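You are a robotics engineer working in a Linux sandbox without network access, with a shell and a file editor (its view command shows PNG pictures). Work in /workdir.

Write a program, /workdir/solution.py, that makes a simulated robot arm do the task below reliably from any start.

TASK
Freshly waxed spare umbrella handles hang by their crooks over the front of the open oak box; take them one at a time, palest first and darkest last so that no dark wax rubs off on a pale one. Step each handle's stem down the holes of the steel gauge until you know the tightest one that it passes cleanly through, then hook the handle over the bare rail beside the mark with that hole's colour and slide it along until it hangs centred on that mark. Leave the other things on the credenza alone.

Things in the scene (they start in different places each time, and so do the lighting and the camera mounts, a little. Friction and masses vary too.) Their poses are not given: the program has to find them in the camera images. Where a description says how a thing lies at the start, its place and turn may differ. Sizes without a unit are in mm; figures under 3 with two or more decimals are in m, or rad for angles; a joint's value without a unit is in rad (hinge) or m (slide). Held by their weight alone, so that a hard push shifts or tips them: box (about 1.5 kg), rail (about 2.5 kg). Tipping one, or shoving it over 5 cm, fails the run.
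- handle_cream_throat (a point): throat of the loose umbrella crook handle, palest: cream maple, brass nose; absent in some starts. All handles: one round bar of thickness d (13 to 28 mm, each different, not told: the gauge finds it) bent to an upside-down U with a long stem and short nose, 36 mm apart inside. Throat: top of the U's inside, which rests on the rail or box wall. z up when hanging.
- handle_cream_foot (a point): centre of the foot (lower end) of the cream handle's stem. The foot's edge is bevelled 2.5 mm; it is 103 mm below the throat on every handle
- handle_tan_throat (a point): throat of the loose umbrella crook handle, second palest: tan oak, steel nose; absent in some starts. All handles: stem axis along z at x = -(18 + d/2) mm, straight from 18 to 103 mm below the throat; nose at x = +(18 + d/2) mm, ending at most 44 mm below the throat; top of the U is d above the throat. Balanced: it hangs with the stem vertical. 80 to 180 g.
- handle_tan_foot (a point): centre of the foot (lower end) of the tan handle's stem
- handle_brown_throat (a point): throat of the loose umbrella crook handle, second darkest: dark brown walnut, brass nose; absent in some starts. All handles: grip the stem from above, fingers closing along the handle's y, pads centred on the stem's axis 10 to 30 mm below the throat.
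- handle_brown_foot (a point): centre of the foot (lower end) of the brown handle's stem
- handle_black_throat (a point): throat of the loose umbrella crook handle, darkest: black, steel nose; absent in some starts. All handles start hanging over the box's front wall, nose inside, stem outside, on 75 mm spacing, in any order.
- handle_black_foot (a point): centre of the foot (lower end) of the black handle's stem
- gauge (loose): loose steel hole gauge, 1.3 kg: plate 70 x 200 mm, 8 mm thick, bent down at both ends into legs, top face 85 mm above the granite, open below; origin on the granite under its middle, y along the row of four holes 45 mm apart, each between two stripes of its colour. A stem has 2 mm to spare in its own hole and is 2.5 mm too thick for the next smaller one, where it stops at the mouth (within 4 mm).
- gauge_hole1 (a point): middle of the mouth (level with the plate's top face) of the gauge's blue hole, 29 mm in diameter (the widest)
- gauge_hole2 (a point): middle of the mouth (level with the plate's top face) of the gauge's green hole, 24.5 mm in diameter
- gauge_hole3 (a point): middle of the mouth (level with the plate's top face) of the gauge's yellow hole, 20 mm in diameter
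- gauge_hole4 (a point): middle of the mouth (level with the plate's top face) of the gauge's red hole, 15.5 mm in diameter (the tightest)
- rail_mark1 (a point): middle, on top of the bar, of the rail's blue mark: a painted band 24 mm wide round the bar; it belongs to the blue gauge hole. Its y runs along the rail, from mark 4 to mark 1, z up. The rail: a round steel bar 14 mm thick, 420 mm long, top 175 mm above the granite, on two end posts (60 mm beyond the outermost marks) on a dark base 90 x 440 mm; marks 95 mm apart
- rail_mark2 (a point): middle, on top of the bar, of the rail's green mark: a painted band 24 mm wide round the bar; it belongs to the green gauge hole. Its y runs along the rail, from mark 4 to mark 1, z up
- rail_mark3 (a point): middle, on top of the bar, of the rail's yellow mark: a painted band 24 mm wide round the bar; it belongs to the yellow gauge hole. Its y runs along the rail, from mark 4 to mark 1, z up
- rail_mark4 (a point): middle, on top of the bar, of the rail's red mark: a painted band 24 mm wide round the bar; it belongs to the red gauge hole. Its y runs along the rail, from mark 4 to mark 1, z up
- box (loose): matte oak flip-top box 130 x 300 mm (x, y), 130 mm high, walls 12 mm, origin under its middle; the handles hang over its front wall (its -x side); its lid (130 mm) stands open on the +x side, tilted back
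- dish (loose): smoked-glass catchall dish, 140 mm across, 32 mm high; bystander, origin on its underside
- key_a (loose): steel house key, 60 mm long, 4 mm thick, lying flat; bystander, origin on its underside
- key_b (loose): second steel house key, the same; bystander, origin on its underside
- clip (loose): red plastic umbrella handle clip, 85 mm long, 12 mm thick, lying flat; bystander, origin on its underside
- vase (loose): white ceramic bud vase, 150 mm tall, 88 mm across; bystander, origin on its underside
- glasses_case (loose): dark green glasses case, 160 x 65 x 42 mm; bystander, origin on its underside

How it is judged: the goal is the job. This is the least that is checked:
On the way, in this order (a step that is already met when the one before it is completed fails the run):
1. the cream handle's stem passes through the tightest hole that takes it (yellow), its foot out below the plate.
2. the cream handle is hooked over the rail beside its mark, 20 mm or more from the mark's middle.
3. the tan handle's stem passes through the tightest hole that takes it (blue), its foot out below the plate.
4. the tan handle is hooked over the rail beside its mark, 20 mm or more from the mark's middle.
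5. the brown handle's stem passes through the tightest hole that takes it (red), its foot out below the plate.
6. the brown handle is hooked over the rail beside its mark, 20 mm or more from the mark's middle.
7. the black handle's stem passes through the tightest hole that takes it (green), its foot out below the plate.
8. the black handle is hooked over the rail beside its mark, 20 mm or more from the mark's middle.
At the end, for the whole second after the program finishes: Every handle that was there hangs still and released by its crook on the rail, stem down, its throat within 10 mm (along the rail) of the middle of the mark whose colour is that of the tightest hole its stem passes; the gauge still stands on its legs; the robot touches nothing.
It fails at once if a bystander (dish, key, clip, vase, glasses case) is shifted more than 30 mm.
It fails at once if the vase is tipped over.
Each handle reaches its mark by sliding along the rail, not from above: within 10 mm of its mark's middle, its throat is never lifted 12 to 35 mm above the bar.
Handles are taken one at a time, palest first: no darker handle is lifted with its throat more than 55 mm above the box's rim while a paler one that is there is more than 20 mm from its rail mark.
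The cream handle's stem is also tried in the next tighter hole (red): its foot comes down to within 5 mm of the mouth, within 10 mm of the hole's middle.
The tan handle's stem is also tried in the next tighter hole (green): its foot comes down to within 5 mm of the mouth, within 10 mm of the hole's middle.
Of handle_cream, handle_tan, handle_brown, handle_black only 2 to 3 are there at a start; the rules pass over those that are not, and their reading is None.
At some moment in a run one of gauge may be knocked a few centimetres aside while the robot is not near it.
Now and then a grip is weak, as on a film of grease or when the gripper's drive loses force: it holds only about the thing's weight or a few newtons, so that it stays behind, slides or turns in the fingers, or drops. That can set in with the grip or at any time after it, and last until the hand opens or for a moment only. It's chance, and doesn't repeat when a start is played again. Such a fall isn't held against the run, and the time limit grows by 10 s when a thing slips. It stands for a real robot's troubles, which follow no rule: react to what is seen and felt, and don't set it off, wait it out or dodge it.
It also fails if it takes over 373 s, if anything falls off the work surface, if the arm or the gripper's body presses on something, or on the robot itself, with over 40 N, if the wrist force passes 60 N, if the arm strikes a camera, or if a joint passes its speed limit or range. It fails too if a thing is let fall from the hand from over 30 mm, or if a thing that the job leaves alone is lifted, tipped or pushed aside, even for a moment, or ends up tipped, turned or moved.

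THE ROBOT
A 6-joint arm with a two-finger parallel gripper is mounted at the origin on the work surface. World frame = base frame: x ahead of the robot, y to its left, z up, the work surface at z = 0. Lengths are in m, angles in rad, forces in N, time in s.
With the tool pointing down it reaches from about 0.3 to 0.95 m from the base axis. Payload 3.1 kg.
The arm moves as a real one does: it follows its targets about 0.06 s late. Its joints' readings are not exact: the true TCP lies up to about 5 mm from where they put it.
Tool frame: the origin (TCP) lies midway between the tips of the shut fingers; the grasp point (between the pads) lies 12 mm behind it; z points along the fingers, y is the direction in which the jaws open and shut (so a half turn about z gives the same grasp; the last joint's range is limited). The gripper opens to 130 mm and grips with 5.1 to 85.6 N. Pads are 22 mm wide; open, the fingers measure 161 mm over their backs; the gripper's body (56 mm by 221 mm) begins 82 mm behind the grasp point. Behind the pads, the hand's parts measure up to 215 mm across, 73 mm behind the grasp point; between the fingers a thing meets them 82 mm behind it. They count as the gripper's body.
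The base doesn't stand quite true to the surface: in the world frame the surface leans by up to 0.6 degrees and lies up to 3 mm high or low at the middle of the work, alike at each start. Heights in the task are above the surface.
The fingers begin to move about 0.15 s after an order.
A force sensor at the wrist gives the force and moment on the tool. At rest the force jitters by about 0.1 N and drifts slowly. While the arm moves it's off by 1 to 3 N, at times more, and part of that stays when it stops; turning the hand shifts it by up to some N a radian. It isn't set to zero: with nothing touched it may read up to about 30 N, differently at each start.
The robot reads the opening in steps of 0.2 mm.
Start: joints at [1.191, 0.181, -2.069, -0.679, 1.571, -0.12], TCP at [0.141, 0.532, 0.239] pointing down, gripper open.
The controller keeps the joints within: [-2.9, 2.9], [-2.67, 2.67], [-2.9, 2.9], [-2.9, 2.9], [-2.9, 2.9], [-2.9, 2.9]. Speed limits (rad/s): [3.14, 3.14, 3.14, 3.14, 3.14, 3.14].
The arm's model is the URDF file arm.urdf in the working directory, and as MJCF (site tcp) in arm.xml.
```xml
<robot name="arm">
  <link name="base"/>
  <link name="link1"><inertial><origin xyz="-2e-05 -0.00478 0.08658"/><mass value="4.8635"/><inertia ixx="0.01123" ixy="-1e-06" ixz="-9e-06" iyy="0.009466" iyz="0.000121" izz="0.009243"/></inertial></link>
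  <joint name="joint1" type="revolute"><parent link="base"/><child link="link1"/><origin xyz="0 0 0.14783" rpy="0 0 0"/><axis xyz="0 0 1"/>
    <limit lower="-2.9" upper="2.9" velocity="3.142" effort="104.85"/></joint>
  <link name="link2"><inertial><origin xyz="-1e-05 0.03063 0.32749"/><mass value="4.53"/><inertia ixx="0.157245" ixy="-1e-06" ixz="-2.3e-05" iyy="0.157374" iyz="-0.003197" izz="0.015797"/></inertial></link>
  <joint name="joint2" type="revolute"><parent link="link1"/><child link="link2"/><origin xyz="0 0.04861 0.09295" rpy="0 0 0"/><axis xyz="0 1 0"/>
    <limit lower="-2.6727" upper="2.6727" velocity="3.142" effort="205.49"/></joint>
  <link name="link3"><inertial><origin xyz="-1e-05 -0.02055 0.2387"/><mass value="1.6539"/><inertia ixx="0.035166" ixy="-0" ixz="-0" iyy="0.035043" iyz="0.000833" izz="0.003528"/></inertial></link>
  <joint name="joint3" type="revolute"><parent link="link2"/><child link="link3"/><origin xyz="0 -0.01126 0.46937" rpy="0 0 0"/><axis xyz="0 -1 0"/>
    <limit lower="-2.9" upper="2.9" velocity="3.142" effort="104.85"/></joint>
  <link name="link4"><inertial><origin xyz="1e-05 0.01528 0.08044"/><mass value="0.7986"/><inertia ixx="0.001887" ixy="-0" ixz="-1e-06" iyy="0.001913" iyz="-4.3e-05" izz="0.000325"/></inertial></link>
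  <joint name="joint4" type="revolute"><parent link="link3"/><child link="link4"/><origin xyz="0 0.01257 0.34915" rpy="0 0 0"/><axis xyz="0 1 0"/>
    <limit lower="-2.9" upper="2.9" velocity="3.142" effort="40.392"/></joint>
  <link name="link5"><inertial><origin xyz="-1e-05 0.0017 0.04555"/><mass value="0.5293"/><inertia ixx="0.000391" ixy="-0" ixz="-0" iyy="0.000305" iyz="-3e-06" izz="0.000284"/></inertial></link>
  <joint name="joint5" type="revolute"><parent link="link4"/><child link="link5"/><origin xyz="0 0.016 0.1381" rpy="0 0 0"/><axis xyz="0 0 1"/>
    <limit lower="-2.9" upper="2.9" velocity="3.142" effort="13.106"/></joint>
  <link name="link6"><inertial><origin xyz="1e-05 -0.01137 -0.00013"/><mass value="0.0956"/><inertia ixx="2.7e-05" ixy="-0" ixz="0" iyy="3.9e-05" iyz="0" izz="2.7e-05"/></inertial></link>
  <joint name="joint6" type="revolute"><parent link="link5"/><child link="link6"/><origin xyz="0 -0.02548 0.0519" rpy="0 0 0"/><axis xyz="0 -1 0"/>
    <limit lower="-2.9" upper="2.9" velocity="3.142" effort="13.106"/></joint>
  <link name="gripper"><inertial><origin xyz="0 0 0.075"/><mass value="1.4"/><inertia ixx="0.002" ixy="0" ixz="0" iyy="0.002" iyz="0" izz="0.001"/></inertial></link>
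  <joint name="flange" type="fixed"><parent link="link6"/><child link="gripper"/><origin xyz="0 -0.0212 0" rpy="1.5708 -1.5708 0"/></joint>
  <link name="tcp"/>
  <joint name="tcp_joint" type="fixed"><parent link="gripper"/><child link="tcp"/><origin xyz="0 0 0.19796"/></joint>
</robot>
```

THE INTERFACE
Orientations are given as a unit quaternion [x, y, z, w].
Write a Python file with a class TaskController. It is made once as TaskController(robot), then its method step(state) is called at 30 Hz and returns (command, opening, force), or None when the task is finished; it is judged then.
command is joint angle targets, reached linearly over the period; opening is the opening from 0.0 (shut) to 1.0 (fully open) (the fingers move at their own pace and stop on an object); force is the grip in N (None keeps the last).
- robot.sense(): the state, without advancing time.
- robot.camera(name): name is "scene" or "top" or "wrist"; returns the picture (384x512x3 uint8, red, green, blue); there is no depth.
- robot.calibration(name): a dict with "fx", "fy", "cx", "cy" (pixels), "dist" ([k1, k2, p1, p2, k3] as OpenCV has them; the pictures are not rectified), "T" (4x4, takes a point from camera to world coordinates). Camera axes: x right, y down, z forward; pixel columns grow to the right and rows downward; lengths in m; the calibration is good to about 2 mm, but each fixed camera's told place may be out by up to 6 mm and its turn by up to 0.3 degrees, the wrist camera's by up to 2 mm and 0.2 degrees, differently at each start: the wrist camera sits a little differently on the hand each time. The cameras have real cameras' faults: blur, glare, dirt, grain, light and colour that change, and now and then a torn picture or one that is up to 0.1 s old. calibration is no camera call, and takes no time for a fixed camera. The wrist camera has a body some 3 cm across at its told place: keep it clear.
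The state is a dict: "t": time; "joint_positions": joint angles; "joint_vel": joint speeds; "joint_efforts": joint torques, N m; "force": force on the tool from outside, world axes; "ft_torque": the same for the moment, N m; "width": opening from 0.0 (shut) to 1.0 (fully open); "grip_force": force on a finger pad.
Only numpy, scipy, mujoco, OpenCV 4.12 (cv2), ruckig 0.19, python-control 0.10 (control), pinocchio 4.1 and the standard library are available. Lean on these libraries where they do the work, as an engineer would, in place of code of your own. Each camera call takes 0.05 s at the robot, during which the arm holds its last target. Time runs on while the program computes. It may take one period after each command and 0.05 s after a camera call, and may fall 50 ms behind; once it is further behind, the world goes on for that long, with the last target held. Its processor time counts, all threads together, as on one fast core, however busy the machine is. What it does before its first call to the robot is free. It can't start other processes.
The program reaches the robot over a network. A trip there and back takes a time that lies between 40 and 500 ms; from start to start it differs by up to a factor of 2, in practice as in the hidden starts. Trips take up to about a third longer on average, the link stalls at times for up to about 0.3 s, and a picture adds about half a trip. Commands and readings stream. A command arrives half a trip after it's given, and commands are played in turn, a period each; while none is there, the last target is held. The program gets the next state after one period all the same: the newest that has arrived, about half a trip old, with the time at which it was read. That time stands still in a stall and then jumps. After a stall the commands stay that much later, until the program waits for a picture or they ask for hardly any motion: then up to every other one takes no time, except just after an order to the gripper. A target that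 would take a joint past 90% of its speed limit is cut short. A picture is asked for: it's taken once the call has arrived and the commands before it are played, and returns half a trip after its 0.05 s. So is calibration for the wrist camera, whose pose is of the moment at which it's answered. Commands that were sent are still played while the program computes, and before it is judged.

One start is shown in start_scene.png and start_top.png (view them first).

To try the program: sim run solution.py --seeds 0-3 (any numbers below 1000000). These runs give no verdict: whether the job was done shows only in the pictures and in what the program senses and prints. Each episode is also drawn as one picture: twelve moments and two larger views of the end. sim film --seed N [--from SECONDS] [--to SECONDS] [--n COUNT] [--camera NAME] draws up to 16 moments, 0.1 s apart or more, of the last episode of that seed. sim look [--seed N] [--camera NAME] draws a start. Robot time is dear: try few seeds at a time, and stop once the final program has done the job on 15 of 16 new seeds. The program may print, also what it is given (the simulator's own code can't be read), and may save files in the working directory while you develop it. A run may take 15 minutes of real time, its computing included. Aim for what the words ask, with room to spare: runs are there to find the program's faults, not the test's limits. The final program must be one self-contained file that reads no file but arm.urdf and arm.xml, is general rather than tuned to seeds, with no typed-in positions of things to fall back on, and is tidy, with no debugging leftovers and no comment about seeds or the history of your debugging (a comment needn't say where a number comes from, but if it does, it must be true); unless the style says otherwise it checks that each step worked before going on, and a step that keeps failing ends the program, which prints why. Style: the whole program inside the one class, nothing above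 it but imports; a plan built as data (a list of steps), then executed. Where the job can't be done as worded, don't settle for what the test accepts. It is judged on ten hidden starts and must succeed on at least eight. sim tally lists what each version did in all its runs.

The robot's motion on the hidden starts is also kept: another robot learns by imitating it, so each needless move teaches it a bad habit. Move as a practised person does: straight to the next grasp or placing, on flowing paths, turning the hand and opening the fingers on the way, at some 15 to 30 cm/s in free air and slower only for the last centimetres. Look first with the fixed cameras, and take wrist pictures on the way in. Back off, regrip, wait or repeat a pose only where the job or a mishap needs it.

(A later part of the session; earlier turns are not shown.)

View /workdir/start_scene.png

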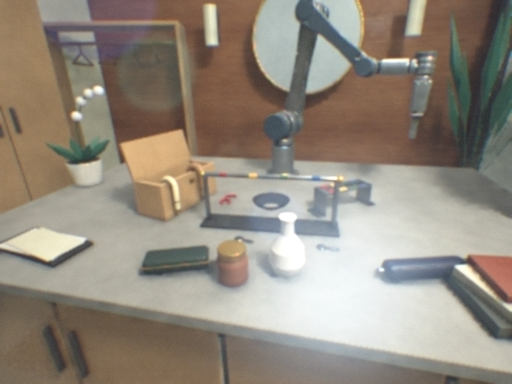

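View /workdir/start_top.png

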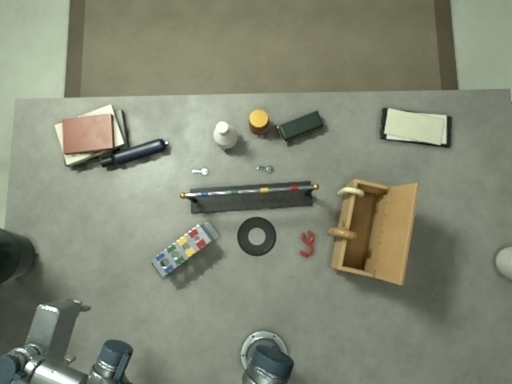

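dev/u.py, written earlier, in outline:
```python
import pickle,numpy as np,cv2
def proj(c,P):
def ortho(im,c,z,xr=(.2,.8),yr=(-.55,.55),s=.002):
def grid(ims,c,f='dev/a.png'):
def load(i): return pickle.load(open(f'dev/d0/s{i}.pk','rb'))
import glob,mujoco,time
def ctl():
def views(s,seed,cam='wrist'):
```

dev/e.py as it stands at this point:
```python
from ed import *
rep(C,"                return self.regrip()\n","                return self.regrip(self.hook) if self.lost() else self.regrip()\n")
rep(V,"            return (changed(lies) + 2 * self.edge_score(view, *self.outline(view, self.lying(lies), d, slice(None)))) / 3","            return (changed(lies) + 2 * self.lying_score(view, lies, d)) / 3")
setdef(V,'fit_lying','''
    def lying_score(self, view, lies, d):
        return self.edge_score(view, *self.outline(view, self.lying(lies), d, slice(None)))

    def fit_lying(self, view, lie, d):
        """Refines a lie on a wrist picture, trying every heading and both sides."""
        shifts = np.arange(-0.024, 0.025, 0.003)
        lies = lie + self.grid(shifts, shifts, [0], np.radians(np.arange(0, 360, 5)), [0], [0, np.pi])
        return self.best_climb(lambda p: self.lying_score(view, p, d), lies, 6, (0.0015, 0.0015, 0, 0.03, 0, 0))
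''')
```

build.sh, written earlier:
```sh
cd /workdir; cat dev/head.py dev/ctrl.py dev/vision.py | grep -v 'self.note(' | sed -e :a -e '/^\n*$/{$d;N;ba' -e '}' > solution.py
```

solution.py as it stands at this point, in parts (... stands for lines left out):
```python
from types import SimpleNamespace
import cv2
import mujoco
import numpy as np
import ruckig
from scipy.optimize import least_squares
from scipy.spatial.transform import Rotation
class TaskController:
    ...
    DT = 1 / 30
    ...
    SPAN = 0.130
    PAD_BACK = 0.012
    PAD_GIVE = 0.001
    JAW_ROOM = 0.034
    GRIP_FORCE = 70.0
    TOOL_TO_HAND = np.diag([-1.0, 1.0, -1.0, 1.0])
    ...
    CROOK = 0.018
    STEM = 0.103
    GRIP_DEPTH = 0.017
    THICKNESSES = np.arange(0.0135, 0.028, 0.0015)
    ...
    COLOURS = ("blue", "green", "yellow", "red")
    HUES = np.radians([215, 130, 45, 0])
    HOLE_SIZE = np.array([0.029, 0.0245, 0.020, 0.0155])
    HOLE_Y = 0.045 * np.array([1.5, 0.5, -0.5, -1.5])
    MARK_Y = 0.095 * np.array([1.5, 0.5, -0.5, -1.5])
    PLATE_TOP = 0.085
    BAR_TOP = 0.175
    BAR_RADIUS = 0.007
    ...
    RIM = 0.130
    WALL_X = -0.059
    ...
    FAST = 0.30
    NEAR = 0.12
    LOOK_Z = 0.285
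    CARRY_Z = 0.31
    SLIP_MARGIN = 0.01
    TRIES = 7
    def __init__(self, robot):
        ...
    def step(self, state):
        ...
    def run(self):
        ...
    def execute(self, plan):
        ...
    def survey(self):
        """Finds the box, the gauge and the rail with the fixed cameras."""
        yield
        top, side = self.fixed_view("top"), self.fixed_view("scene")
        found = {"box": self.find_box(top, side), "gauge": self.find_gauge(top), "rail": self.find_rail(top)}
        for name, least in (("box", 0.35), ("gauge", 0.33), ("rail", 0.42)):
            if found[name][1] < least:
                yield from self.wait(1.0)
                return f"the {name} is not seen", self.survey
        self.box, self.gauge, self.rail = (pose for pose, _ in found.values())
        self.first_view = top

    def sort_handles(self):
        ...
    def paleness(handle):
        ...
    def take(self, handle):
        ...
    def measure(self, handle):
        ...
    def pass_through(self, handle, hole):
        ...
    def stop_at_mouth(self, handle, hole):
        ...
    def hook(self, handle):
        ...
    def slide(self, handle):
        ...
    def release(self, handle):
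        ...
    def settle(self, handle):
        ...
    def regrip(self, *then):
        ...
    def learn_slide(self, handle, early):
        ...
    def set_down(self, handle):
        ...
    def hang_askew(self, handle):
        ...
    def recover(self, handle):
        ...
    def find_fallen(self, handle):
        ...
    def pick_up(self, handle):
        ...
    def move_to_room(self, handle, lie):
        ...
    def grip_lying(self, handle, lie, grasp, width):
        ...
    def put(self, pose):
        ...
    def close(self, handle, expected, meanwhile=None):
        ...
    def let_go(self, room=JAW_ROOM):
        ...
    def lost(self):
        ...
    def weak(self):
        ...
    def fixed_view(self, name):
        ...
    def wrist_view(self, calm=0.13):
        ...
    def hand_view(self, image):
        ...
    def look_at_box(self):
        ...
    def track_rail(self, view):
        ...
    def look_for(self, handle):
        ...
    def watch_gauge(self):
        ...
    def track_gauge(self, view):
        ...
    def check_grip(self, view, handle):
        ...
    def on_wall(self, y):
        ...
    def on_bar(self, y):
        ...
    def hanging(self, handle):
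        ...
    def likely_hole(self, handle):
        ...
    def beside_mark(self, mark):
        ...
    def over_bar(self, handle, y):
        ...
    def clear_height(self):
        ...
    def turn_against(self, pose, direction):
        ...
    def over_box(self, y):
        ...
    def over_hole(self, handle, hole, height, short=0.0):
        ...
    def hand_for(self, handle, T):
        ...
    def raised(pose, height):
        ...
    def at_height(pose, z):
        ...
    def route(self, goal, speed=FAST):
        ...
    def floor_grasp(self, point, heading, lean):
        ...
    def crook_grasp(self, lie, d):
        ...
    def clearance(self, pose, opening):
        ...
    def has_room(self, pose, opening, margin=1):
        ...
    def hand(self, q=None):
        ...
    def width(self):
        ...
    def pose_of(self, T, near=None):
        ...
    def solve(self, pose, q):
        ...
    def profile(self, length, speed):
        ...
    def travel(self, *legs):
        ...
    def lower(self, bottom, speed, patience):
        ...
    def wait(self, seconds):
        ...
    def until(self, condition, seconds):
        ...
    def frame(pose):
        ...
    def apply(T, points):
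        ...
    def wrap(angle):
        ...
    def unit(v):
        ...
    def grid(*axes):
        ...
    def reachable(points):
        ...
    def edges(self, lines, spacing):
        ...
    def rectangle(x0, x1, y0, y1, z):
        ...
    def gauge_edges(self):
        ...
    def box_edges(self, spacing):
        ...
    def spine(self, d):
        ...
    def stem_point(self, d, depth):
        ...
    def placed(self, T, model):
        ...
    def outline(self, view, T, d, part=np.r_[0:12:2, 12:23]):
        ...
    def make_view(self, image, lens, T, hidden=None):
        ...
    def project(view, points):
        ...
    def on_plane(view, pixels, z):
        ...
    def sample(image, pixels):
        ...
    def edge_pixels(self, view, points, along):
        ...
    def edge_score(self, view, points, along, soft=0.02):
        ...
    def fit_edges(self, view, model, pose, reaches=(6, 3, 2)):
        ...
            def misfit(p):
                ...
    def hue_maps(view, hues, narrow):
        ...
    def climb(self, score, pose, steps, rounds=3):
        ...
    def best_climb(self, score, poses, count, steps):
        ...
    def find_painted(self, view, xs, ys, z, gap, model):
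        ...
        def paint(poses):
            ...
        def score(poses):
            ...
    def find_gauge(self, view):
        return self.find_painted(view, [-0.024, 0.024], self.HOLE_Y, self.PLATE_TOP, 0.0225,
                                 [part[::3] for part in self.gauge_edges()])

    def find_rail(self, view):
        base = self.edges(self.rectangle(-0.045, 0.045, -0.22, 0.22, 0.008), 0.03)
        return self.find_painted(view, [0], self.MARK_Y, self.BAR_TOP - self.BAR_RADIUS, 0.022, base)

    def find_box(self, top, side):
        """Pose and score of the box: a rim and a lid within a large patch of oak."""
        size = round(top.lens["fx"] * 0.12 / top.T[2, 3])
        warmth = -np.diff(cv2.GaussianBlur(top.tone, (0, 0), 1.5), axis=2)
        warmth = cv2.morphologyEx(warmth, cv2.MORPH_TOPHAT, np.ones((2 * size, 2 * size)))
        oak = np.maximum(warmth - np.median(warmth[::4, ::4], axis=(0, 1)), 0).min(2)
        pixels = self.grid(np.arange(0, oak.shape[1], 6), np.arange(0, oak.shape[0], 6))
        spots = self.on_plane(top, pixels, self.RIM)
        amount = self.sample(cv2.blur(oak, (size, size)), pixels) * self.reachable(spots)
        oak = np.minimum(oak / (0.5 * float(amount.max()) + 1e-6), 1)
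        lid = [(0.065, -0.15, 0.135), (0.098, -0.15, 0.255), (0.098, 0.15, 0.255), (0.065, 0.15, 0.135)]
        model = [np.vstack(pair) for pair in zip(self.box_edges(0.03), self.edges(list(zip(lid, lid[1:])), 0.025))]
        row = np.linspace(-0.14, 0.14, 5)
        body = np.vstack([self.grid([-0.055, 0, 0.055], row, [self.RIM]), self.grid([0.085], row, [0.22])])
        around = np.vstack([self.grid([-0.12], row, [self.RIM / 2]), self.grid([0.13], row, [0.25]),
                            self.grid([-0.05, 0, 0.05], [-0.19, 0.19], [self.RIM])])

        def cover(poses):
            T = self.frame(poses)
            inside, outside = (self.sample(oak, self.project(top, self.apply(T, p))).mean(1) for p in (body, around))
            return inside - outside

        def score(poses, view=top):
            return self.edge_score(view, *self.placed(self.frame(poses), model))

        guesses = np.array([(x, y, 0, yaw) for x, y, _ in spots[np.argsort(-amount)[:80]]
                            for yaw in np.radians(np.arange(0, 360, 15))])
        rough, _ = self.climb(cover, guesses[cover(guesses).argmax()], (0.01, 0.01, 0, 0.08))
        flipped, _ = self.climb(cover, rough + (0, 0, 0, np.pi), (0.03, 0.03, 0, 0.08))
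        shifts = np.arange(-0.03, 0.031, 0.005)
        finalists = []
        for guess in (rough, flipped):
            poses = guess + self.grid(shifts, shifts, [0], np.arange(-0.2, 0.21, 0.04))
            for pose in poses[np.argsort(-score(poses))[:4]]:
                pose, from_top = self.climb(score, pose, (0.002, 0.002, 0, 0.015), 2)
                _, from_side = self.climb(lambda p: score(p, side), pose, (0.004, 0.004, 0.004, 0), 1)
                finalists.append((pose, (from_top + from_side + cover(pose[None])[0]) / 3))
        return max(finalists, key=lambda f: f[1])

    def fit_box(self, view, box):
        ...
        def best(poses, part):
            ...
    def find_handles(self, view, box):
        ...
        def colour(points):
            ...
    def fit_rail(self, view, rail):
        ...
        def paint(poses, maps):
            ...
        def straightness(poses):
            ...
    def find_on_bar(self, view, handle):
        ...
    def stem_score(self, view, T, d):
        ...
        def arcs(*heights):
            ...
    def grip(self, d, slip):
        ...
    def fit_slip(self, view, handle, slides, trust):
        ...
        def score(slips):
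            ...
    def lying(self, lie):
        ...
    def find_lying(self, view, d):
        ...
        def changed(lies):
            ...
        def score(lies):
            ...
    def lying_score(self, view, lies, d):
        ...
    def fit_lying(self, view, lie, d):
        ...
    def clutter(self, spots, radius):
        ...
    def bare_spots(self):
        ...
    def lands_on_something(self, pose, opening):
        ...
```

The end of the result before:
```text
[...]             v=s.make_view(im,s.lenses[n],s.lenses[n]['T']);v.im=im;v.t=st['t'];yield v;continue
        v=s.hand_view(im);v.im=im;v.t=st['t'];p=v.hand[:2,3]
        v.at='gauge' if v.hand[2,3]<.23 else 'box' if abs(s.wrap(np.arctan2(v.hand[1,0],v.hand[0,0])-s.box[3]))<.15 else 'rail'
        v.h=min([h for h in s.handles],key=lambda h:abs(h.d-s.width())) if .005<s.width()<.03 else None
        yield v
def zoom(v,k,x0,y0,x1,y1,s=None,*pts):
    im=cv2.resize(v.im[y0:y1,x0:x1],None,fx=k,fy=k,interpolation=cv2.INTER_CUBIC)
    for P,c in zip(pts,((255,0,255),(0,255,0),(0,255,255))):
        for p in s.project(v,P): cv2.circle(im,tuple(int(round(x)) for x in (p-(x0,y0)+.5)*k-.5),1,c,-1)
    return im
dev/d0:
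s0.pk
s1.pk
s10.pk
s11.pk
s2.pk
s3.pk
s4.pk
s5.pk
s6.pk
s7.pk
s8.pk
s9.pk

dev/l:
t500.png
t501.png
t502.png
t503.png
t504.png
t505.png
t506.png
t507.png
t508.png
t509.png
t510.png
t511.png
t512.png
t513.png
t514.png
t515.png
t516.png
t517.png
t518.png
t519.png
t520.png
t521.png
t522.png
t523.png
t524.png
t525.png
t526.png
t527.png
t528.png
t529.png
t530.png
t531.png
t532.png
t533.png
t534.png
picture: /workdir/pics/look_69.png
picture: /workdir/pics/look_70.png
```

```bash
cd /workdir && md5sum solution.py; cat dev/det.py dev/tail.py dev/build.sh dev/ed.py; python -c "
import cv2
for i in (69,70): print(cv2.imread(f'pics/look_{i}.png').shape)"
```

```text
7e68967ef2e9b0a5149ae493112ac5c2  solution.py
from u import *
import sys
s=ctl();R=[];A=[]
I=[(f'd{i}',load(i)['top'],load(i)['top_c']) for i in range(12)]
for f in sorted(glob.glob('dev/r/s*.pk')):
    l,_,P,_=pickle.load(open(f,'rb'));I.append((f[6:-3],P[0][1],l['top']))
I+=[(f[6:-4],cv2.imread(f)[...,::-1].copy(),I[4][2]) for f in sorted(glob.glob('dev/l/t*'))]
for n,im,c in I:
    v=s.make_view(im,c,c['T']);v.im=im;t=time.process_time();g,r=s.find_gauge(v),s.find_rail(v);t=time.process_time()-t
    im2=im.copy()
    for p,P in((g[0],s.grid([-.05,.05],[-.12,.12],[.085])),(r[0],s.grid([-.05,.05],[-.24,.24],[0,.17]))):
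        cv2.fillConvexPoly(im2,cv2.convexHull(s.project(v,s.apply(s.frame(p),P)).astype('i4')),np.median(im[150:300].reshape(-1,3),0).tolist())
    w=s.make_view(im2,c,c['T']);b=s.find_box(v,v);R.append((g[1],r[1],s.find_gauge(w)[1],s.find_rail(w)[1],b[1],t))
    A.append(cv2.putText(zoom(v,1,90,125,450,325,s,s.apply(s.frame(g[0]),s.grid([-.05,.05],s.HOLE_Y,[.085])),s.apply(s.frame(r[0]),s.grid([0],s.MARK_Y,[.17])),s.apply(s.frame(b[0]),s.grid([-.059],[-.15,-.05,.05,.15],[.13]))),n,(3,15),0,.5,(0,255,0)))
R=np.array(R)
for k in(0,1,4):print([(I[i][0],float(R[i,k].round(2))) for i in np.argsort(R[:,k])[:8]],np.median(R[:,k]))
print('false',np.sort(R[:,2])[-5:],np.sort(R[:,3])[-5:],R[:,5].mean())
grid([A[i] for k in(0,1,4) for i in np.argsort(R[:,k])[:8]],4)

import pickle as _p, time as _t
np.set_printoptions(precision=4,suppress=True,linewidth=200,legacy='1.25')
_B=TaskController
class _R:
    def __init__(s,r): s.r=r;s.pics=[]
    def sense(s): return s.r.sense()
    def calibration(s,n): return s.r.calibration(n)
    def camera(s,n):
        im=s.r.camera(n);s.pics.append((n,im,s.r.sense(),s.o.snap()));return im
class TaskController(_B):
    def __init__(s,r):
        s.rec=_R(r);s.rec.o=s;s.log=[];s.fn='dev/r/%d.pk'%_t.time_ns();print('FILE',s.fn);super().__init__(s.rec)
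    def snap(s): return _p.dumps((s.box,s.gauge,s.rail,s.handles))
    def note(s,*a): print('  %.1f'%s.state['t'],*[round(float(x),4) if isinstance(x,(float,np.floating)) else x for x in a])
    def step(s,st):
        n=len(s.rec.pics);r=None
        try: r=super().step(st)
        finally:
            s.log.append(np.r_[st['t'],st['force'],st['ft_torque'],st['width']*130,st['grip_force'],s.pose,s.hand()[:3,3],st['joint_positions']])
            if r is None or len(s.rec.pics)>n: _p.dump((s.lenses,s.mount,s.rec.pics,np.array(s.log)),open(s.fn,'wb'))
        return r
cd /workdir; cat dev/head.py dev/ctrl.py dev/vision.py | grep -v 'self.note(' | sed -e :a -e '/^\n*$/{$d;N;ba' -e '}' > solution.py
import re
def setdef(f,name,text):
    s=open(f).read();m=re.search(r'^(    @\w+\n)?    def %s\(.*?(?=^    (def |@|# )|\Z)'%name,s,re.S|re.M);assert m,name
    open(f,'w').write(s[:m.start()]+(text.strip('\n')+'\n\n' if text else '')+s[m.end():])
def rep(f,a,b):
    s=open(f).read();assert a in s,a;open(f,'w').write(s.replace(a,b))
V,C,H='dev/vision.py','dev/ctrl.py','dev/head.py'
(384, 512, 3)
(384, 512, 3)
```

```bash
cd /workdir && cat > dev/probe2.py <<'E'
import pickle
class TaskController:
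    def __init__(s,r): s.r=r
    def step(s,st):
        pickle.dump([{n:(s.r.camera(n),s.r.calibration(n)) for n in('top','scene')} for _ in range(2)],open('dev/p114.pk','wb'))
E
sim run dev/probe2.py --seeds 114
cat > dev/b114.py <<'E'
from u import *
s=ctl();A=[]
for d in pickle.load(open('dev/p114.pk','rb')):
    V=[]
    for n in('top','scene'):
        v=s.make_view(d[n][0],d[n][1],d[n][1]['T']);v.im=d[n][0];V.append(v)
    b=s.find_box(*V);print(b,s.find_gauge(V[0])[1],s.find_rail(V[0])[1]);P=s.apply(s.frame(b[0]),s.box_edges(.02)[0])
    top=V[0];size = round(top.lens["fx"] * 0.12 / top.T[2, 3])
    warmth = -np.diff(cv2.GaussianBlur(top.tone, (0, 0), 1.5), axis=2)
    warmth = cv2.morphologyEx(warmth, cv2.MORPH_TOPHAT, np.ones((2 * size, 2 * size)))
    oak = np.maximum(warmth - np.median(warmth[::4, ::4], axis=(0, 1)), 0).min(2);print(size)
    A+=[zoom(v,1,0,0,512,384,s,P) for v in V]+[np.dstack([np.clip(oak*2000,0,255).astype('u1')]*3)]
grid(A,3)
E
python dev/b114.py
```

View /workdir/dev/a.png

```text
seed 114: ran (2.58 s)
  peaks (forces smoothed over 0.04 s; joint_speed as a share of its limit): {'wrist_N': 0.02, 'joint_speed': 0.0}
1 run
(array([0.0938, 0.6444, 0.    , 3.5216]), np.float64(0.2566982714684378)) 0.9445481899167999 1.0837853225787915
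33
(array([0.1273, 0.6414, 0.    , 3.0191]), np.float64(0.2597625430831633)) 0.9427922393953465 1.0877151275979153
33
```

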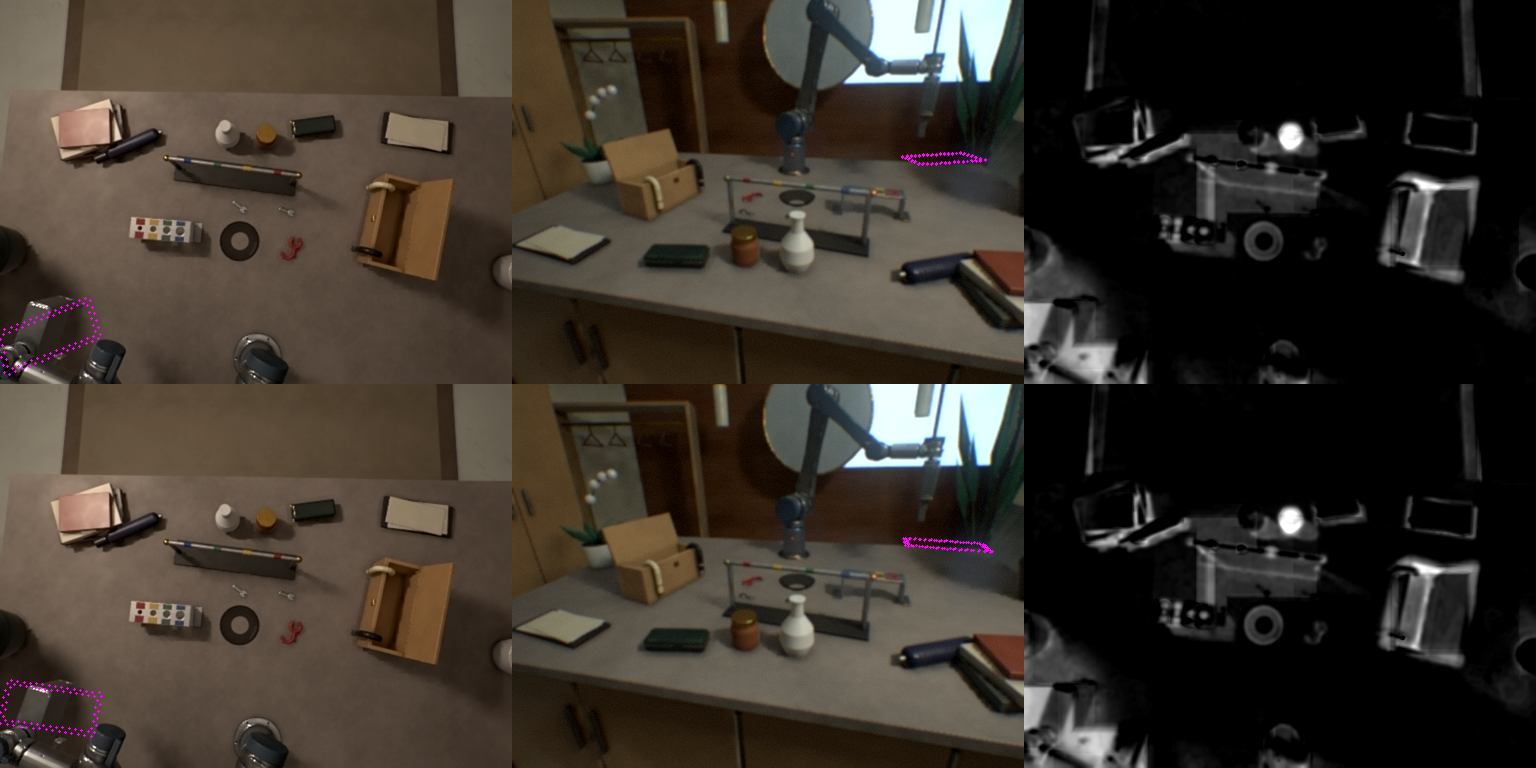

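```bash
cd /workdir && cp solution.py dev/solution_15of16.py && cat > dev/e.py <<'E'
from ed import *
rep(V,'''    def find_box(self, top, side):
        """Pose and score of the box: a rim and a lid within a large patch of oak."""''','''    def find_box(self, top, side, spread):
        """Pose and score of the box: a rim and a lid within a patch of oak, under `spread` box widths across."""''')
rep(V,'np.ones((2 * size, 2 * size))','np.ones((spread * size, spread * size))')
E
python dev/e.py; cat > dev/det3.py <<'E'
from u import *
s=ctl()
I=[(f'd{i}',[(load(i)[n],load(i)[n+'_c']) for n in('top','scene')]) for i in range(12)]
for f in sorted(glob.glob('dev/r/s*.pk')):
    l,_,P,_=pickle.load(open(f,'rb'));I.append((f[6:-3],[(p[1],l[p[0]]) for p in (P[0],P[1] if P[1][0]=='scene' else P[0])]))
I+=[(f[6:-4],[(cv2.imread(f)[...,::-1].copy(),I[4][1][0][1])]*2) for f in sorted(glob.glob('dev/l/t*'))]
I+=[('114',[d['top'],d['scene']]) for d in pickle.load(open('dev/p114.pk','rb'))]
R=[]
for n,D in I:
    V=[s.make_view(im,c,c['T']) for im,c in D];B=[s.find_box(*V,k) for k in(2,3,4,6)];b=max(B,key=lambda f:f[1])[0]
    e=np.array([np.linalg.norm(p[:2]-b[:2])+.1*abs(s.wrap(p[3]-b[3])) for p,_ in B]);sc=np.array([x[1] for x in B]);R.append(e>.015)
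    if e.max()>.015 or sc.min()<.42: print(n,sc.round(2),e.round(3))
print(len(R),np.sum(R,0))
E
python dev/det3.py
```

```text
s20 [0.68 0.68 0.68 0.68] [0.    0.017 0.018 0.017]
t553 [0.45 0.23 0.28 0.19] [0.    0.574 0.926 0.477]
114 [0.26 0.68 0.69 0.69] [1.242 0.001 0.001 0.   ]
114 [0.26 0.68 0.69 0.69] [1.28  0.001 0.    0.   ]
97 [2 2 2 2]
```

```bash
cd /workdir && cat > dev/e.py <<'E'
from ed import *
rep(C,'''        found = {"box": self.find_box(top, side), "gauge": self.find_gauge(top), "rail": self.find_rail(top)}
        for name, least in (("box", 0.35), ("gauge", 0.33), ("rail", 0.42)):
            if found[name][1] < least:
''','''        least = {"box": 0.35, "gauge": 0.33, "rail": 0.42}
        found = {"box": self.find_box(top, side, 2), "gauge": self.find_gauge(top), "rail": self.find_rail(top)}
        if found["box"][1] < least["box"]:
            found["box"] = self.find_box(top, side, 4)
        for name, (_, score) in found.items():
            if score < least[name]:
''')
E
python dev/e.py && sh dev/build.sh && diff dev/solution_15of16.py solution.py; grep -n "find_box" solution.py; sim run solution.py --seeds 114 | tee dev/final3.log; cp $(grep -o '/workdir/pics/.*png' dev/final3.log) dev/a.png; sim tally | tail -25; head -10 solution.py; grep -niE "seed|debug|note\(|pickle|open\(" solution.py
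```

View /workdir/dev/a.png

```text
122:        found = {"box": self.find_box(top, side), "gauge": self.find_gauge(top), "rail": self.find_rail(top)}
966:    def find_box(self, top, side):
seed 114: ran (14.43 s, 1.07 s of it while the program computed)
  peaks (forces smoothed over 0.04 s; joint_speed as a share of its limit): {'wrist_N': 0.56, 'joint_speed': 0.01}
  printed:
    2.1 s, survey: the box is not seen
    4.0 s, survey: the box is not seen
    5.8 s, survey: the box is not seen
    7.6 s, survey: the box is not seen
    9.3 s, survey: the box is not seen
    11.2 s, survey: the box is not seen
    12.9 s, survey: the box is not seen
    Stopped: survey cannot be done: the box is not seen
seed 114 drawn, picture: /workdir/pics/film_68_114.png
1 run
version 1, dev/probe0.py: 12 runs, on seeds 0-11; peak wrist force 0 N, highest fall 0 mm, largest shift of a thing to be left alone 0 mm
version 2, dev/probe1.py: 1 runs, on seeds 4; peak wrist force 8 N, highest fall 0 mm, largest shift of a thing to be left alone 0 mm
version 3, dev/dbg.py: 4 runs, on seeds 0-3; peak wrist force 25 N, highest fall 0 mm, largest shift of a thing to be left alone 0 mm
version 4, dev/dbg.py: 8 runs, on seeds 1,4-10; peak wrist force 24 N, highest fall 127 mm, largest shift of a thing to be left alone 19 mm
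version 5, dev/dbg.py: 4 runs, on seeds 4,8-9,11; peak wrist force 21 N, highest fall 0 mm, largest shift of a thing to be left alone 0 mm
version 6, dev/dbg.py: 8 runs, on seeds 12-19; peak wrist force 24 N, highest fall 0 mm, largest shift of a thing to be left alone 0 mm
version 7, dev/dbg.py: 3 runs, on seeds 2-3,5; peak wrist force 7 N, highest fall 168 mm, largest shift of a thing to be left alone 15 mm
version 8, dev/dbg.py: 3 runs, on seeds 2-3,10; peak wrist force 60 N, highest fall 203 mm, largest shift of a thing to be left alone 106 mm
version 9, dev/dbg.py: 3 runs, on seeds 2-3,10; peak wrist force 37 N, highest fall 171 mm, largest shift of a thing to be left alone 107 mm
version 10, dev/dbg.py: 4 runs, on seeds 13,20-22; peak wrist force 14 N, highest fall 0 mm, largest shift of a thing to be left alone 0 mm
version 11, solution.py as it stands: 17 runs, on seeds 100-115; peak wrist force 28 N, highest fall 0 mm, largest shift of a thing to be left alone 0 mm
version 12, dev/probe2.py: 1 runs, on seeds 114; peak wrist force 0 N, highest fall 0 mm, largest shift of a thing to be left alone 0 mm
from types import SimpleNamespace

import cv2
import mujoco
import numpy as np
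import ruckig
from scipy.optimize import least_squares
from scipy.spatial.transform import Rotation


Traceback (most recent call last):
  File "/workdir/dev/e.py", line 2, in <module>
    rep(C,'''        found = {"box": self.find_box(top, side), "gauge": self.find_gauge(top), "rail": self.find_rail(top)}
    ~~~^^^^^^^^^^^^^^^^^^^^^^^^^^^^^^^^^^^^^^^^^^^^^^^^^^^^^^^^^^^^^^^^^^^^^^^^^^^^^^^^^^^^^^^^^^^^^^^^^^^^^^^^^^^^^^^^^^^
  File "/workdir/dev/ed.py", line 6, in rep
    s=open(f).read();assert a in s,a;open(f,'w').write(s.replace(a,b))
                            ^^^^^^
AssertionError:         found = {"box": self.find_box(top, side), "gauge": self.find_gauge(top), "rail": self.find_rail(top)}
        for name, least in (("box", 0.35), ("gauge", 0.33), ("rail", 0.42)):
            if found[name][1] < least:
```

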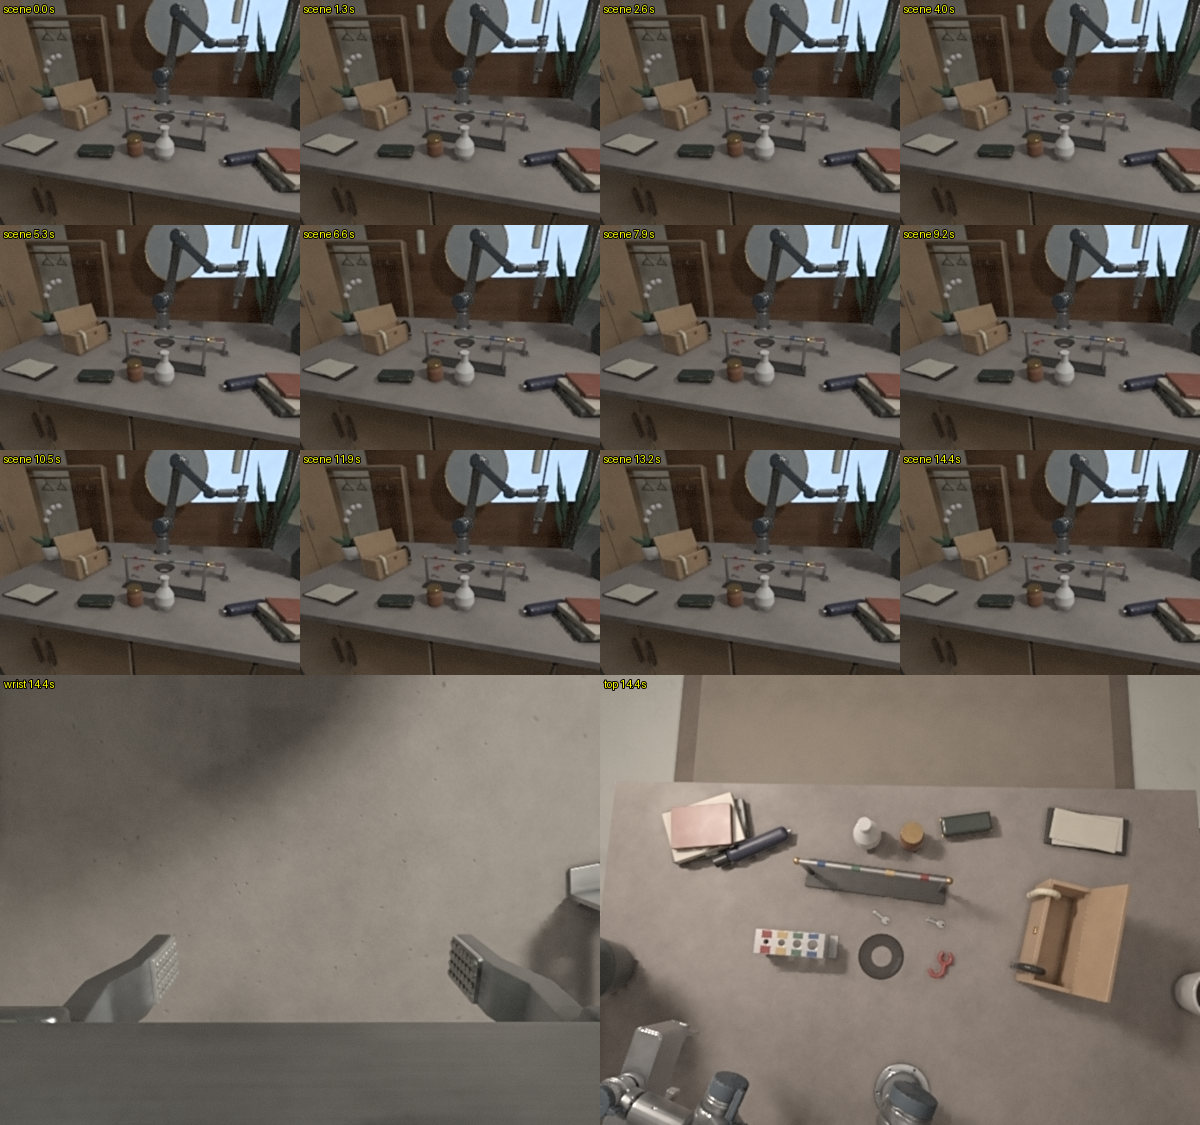

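```bash
cd /workdir && sed -i '/found = {"box": self.find_box/{n;/self.note(/d}' dev/ctrl.py && python dev/e.py && sh dev/build.sh && ! diff dev/solution_15of16.py solution.py && sim run solution.py --seeds 114 | tee dev/final3.log && cp $(grep -o '/workdir/pics/.*png' dev/final3.log) dev/a.png
```

```bash
cd /workdir && cat dev/drop.py; for s in 2 3 10; do sim film --seed $s --n 12 --camera top; done | tee dev/x.log; python -c "
import re,cv2,numpy as np
I=[cv2.imread(f) for f in re.findall(r'/workdir/\S+png',open('dev/x.log').read())];print([i.shape for i in I]);cv2.imwrite('dev/b.png',np.vstack(I))"
```

View /workdir/dev/a.png

View /workdir/dev/b.png

```text
122,124c122,127
<         found = {"box": self.find_box(top, side), "gauge": self.find_gauge(top), "rail": self.find_rail(top)}
<         for name, least in (("box", 0.35), ("gauge", 0.33), ("rail", 0.42)):
<             if found[name][1] < least:
---
>         least = {"box": 0.35, "gauge": 0.33, "rail": 0.42}
>         found = {"box": self.find_box(top, side, 2), "gauge": self.find_gauge(top), "rail": self.find_rail(top)}
>         if found["box"][1] < least["box"]:
>             found["box"] = self.find_box(top, side, 4)
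>         for name, (_, score) in found.items():
>             if score < least[name]:
966,967c969,970
<     def find_box(self, top, side):
<         """Pose and score of the box: a rim and a lid within a large patch of oak."""
---
>     def find_box(self, top, side, spread):
>         """Pose and score of the box: a rim and a lid within a patch of oak, under `spread` box widths across."""
970c973
<         warmth = cv2.morphologyEx(warmth, cv2.MORPH_TOPHAT, np.ones((2 * size, 2 * size)))
---
>         warmth = cv2.morphologyEx(warmth, cv2.MORPH_TOPHAT, np.ones((spread * size, spread * size)))
seed 114: ran (56.63 s, 1.61 s of it while the program computed)
  peaks (forces smoothed over 0.04 s; joint_speed as a share of its limit): {'wrist_N': 18.33, 'joint_speed': 0.47}
  printed:
    handle 1: the tightest hole it passes is yellow
    handle 1: hangs 0.5 mm from the middle of its mark
    handle 2: the tightest hole it passes is green
    handle 2: hangs 1.5 mm from the middle of its mark
    Done: every handle hangs on its mark.
seed 114 drawn, picture: /workdir/pics/film_69_114.png
1 run
```

```text
_D=TaskController
class TaskController(_D):
    """test only: lets the first handle fall once during a carry, and ends when it hangs on its mark"""
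    n=0
    def step(s,st):
        r=super().step(st)
        if r is None: return r
        if s.n or s.held: s.n+=1
        at=50+int(s.lenses['top']['T'][0,3]*1e5)%30
        if at<s.n<at+8: return r[0],.35,r[2]
        return r
    def take(s,h):
        if h is not s.handles[0]: return ("test over",)
        return (yield from super().take(h))
picture: /workdir/pics/part_7_2.png
picture: /workdir/pics/part_8_3.png
picture: /workdir/pics/part_9_10.png
[(675, 1200, 3), (675, 1200, 3), (675, 1200, 3)]
```

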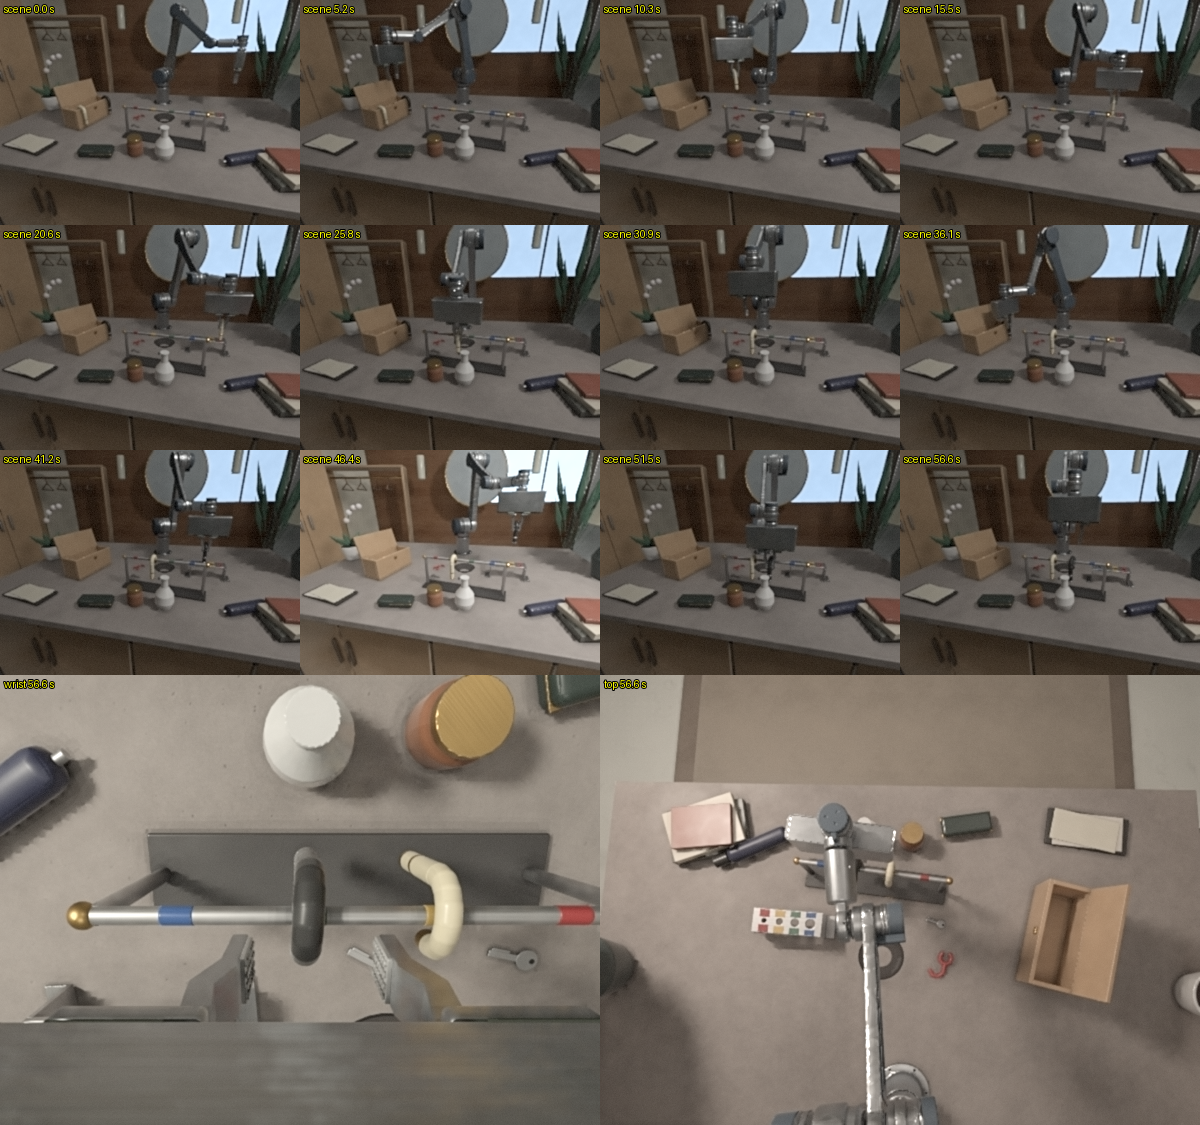

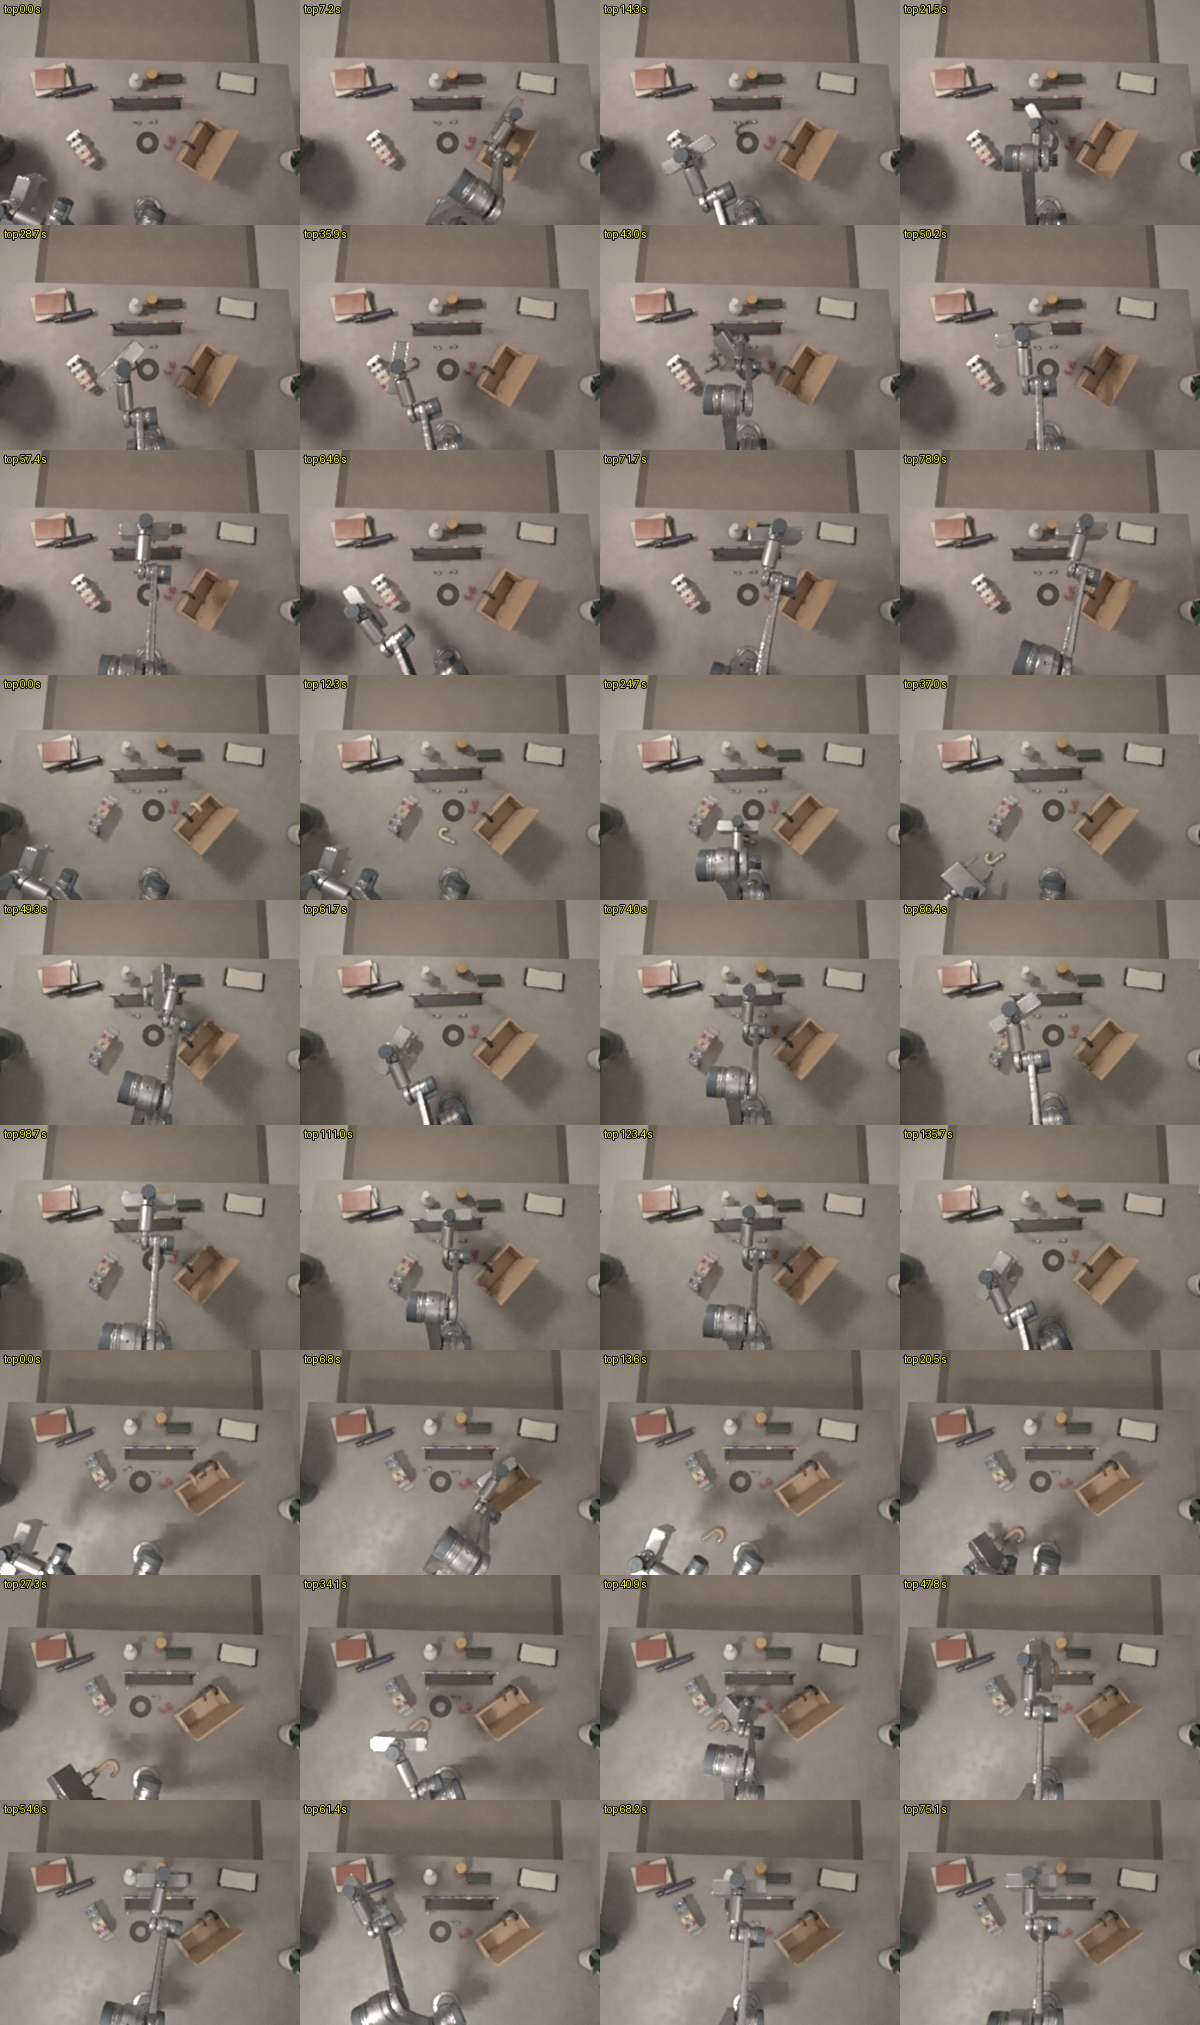

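```bash
cd /workdir && sim tally | tail -3; python -c "
import ast;print([type(n).__name__ for n in ast.parse(open('solution.py').read()).body])"; grep -ciE "seed|debug|note\(|pickle" solution.py
```

```text
version 11, solution.py: 17 runs, on seeds 100-115; peak wrist force 28 N, highest fall 0 mm, largest shift of a thing to be left alone 0 mm
version 12, dev/probe2.py: 1 runs, on seeds 114; peak wrist force 0 N, highest fall 0 mm, largest shift of a thing to be left alone 0 mm
version 13, solution.py as it stands: 1 runs, on seeds 114; peak wrist force 18 N, highest fall 0 mm, largest shift of a thing to be left alone 0 mm
['ImportFrom', 'Import', 'Import', 'Import', 'Import', 'ImportFrom', 'ImportFrom', 'ClassDef']
0
```

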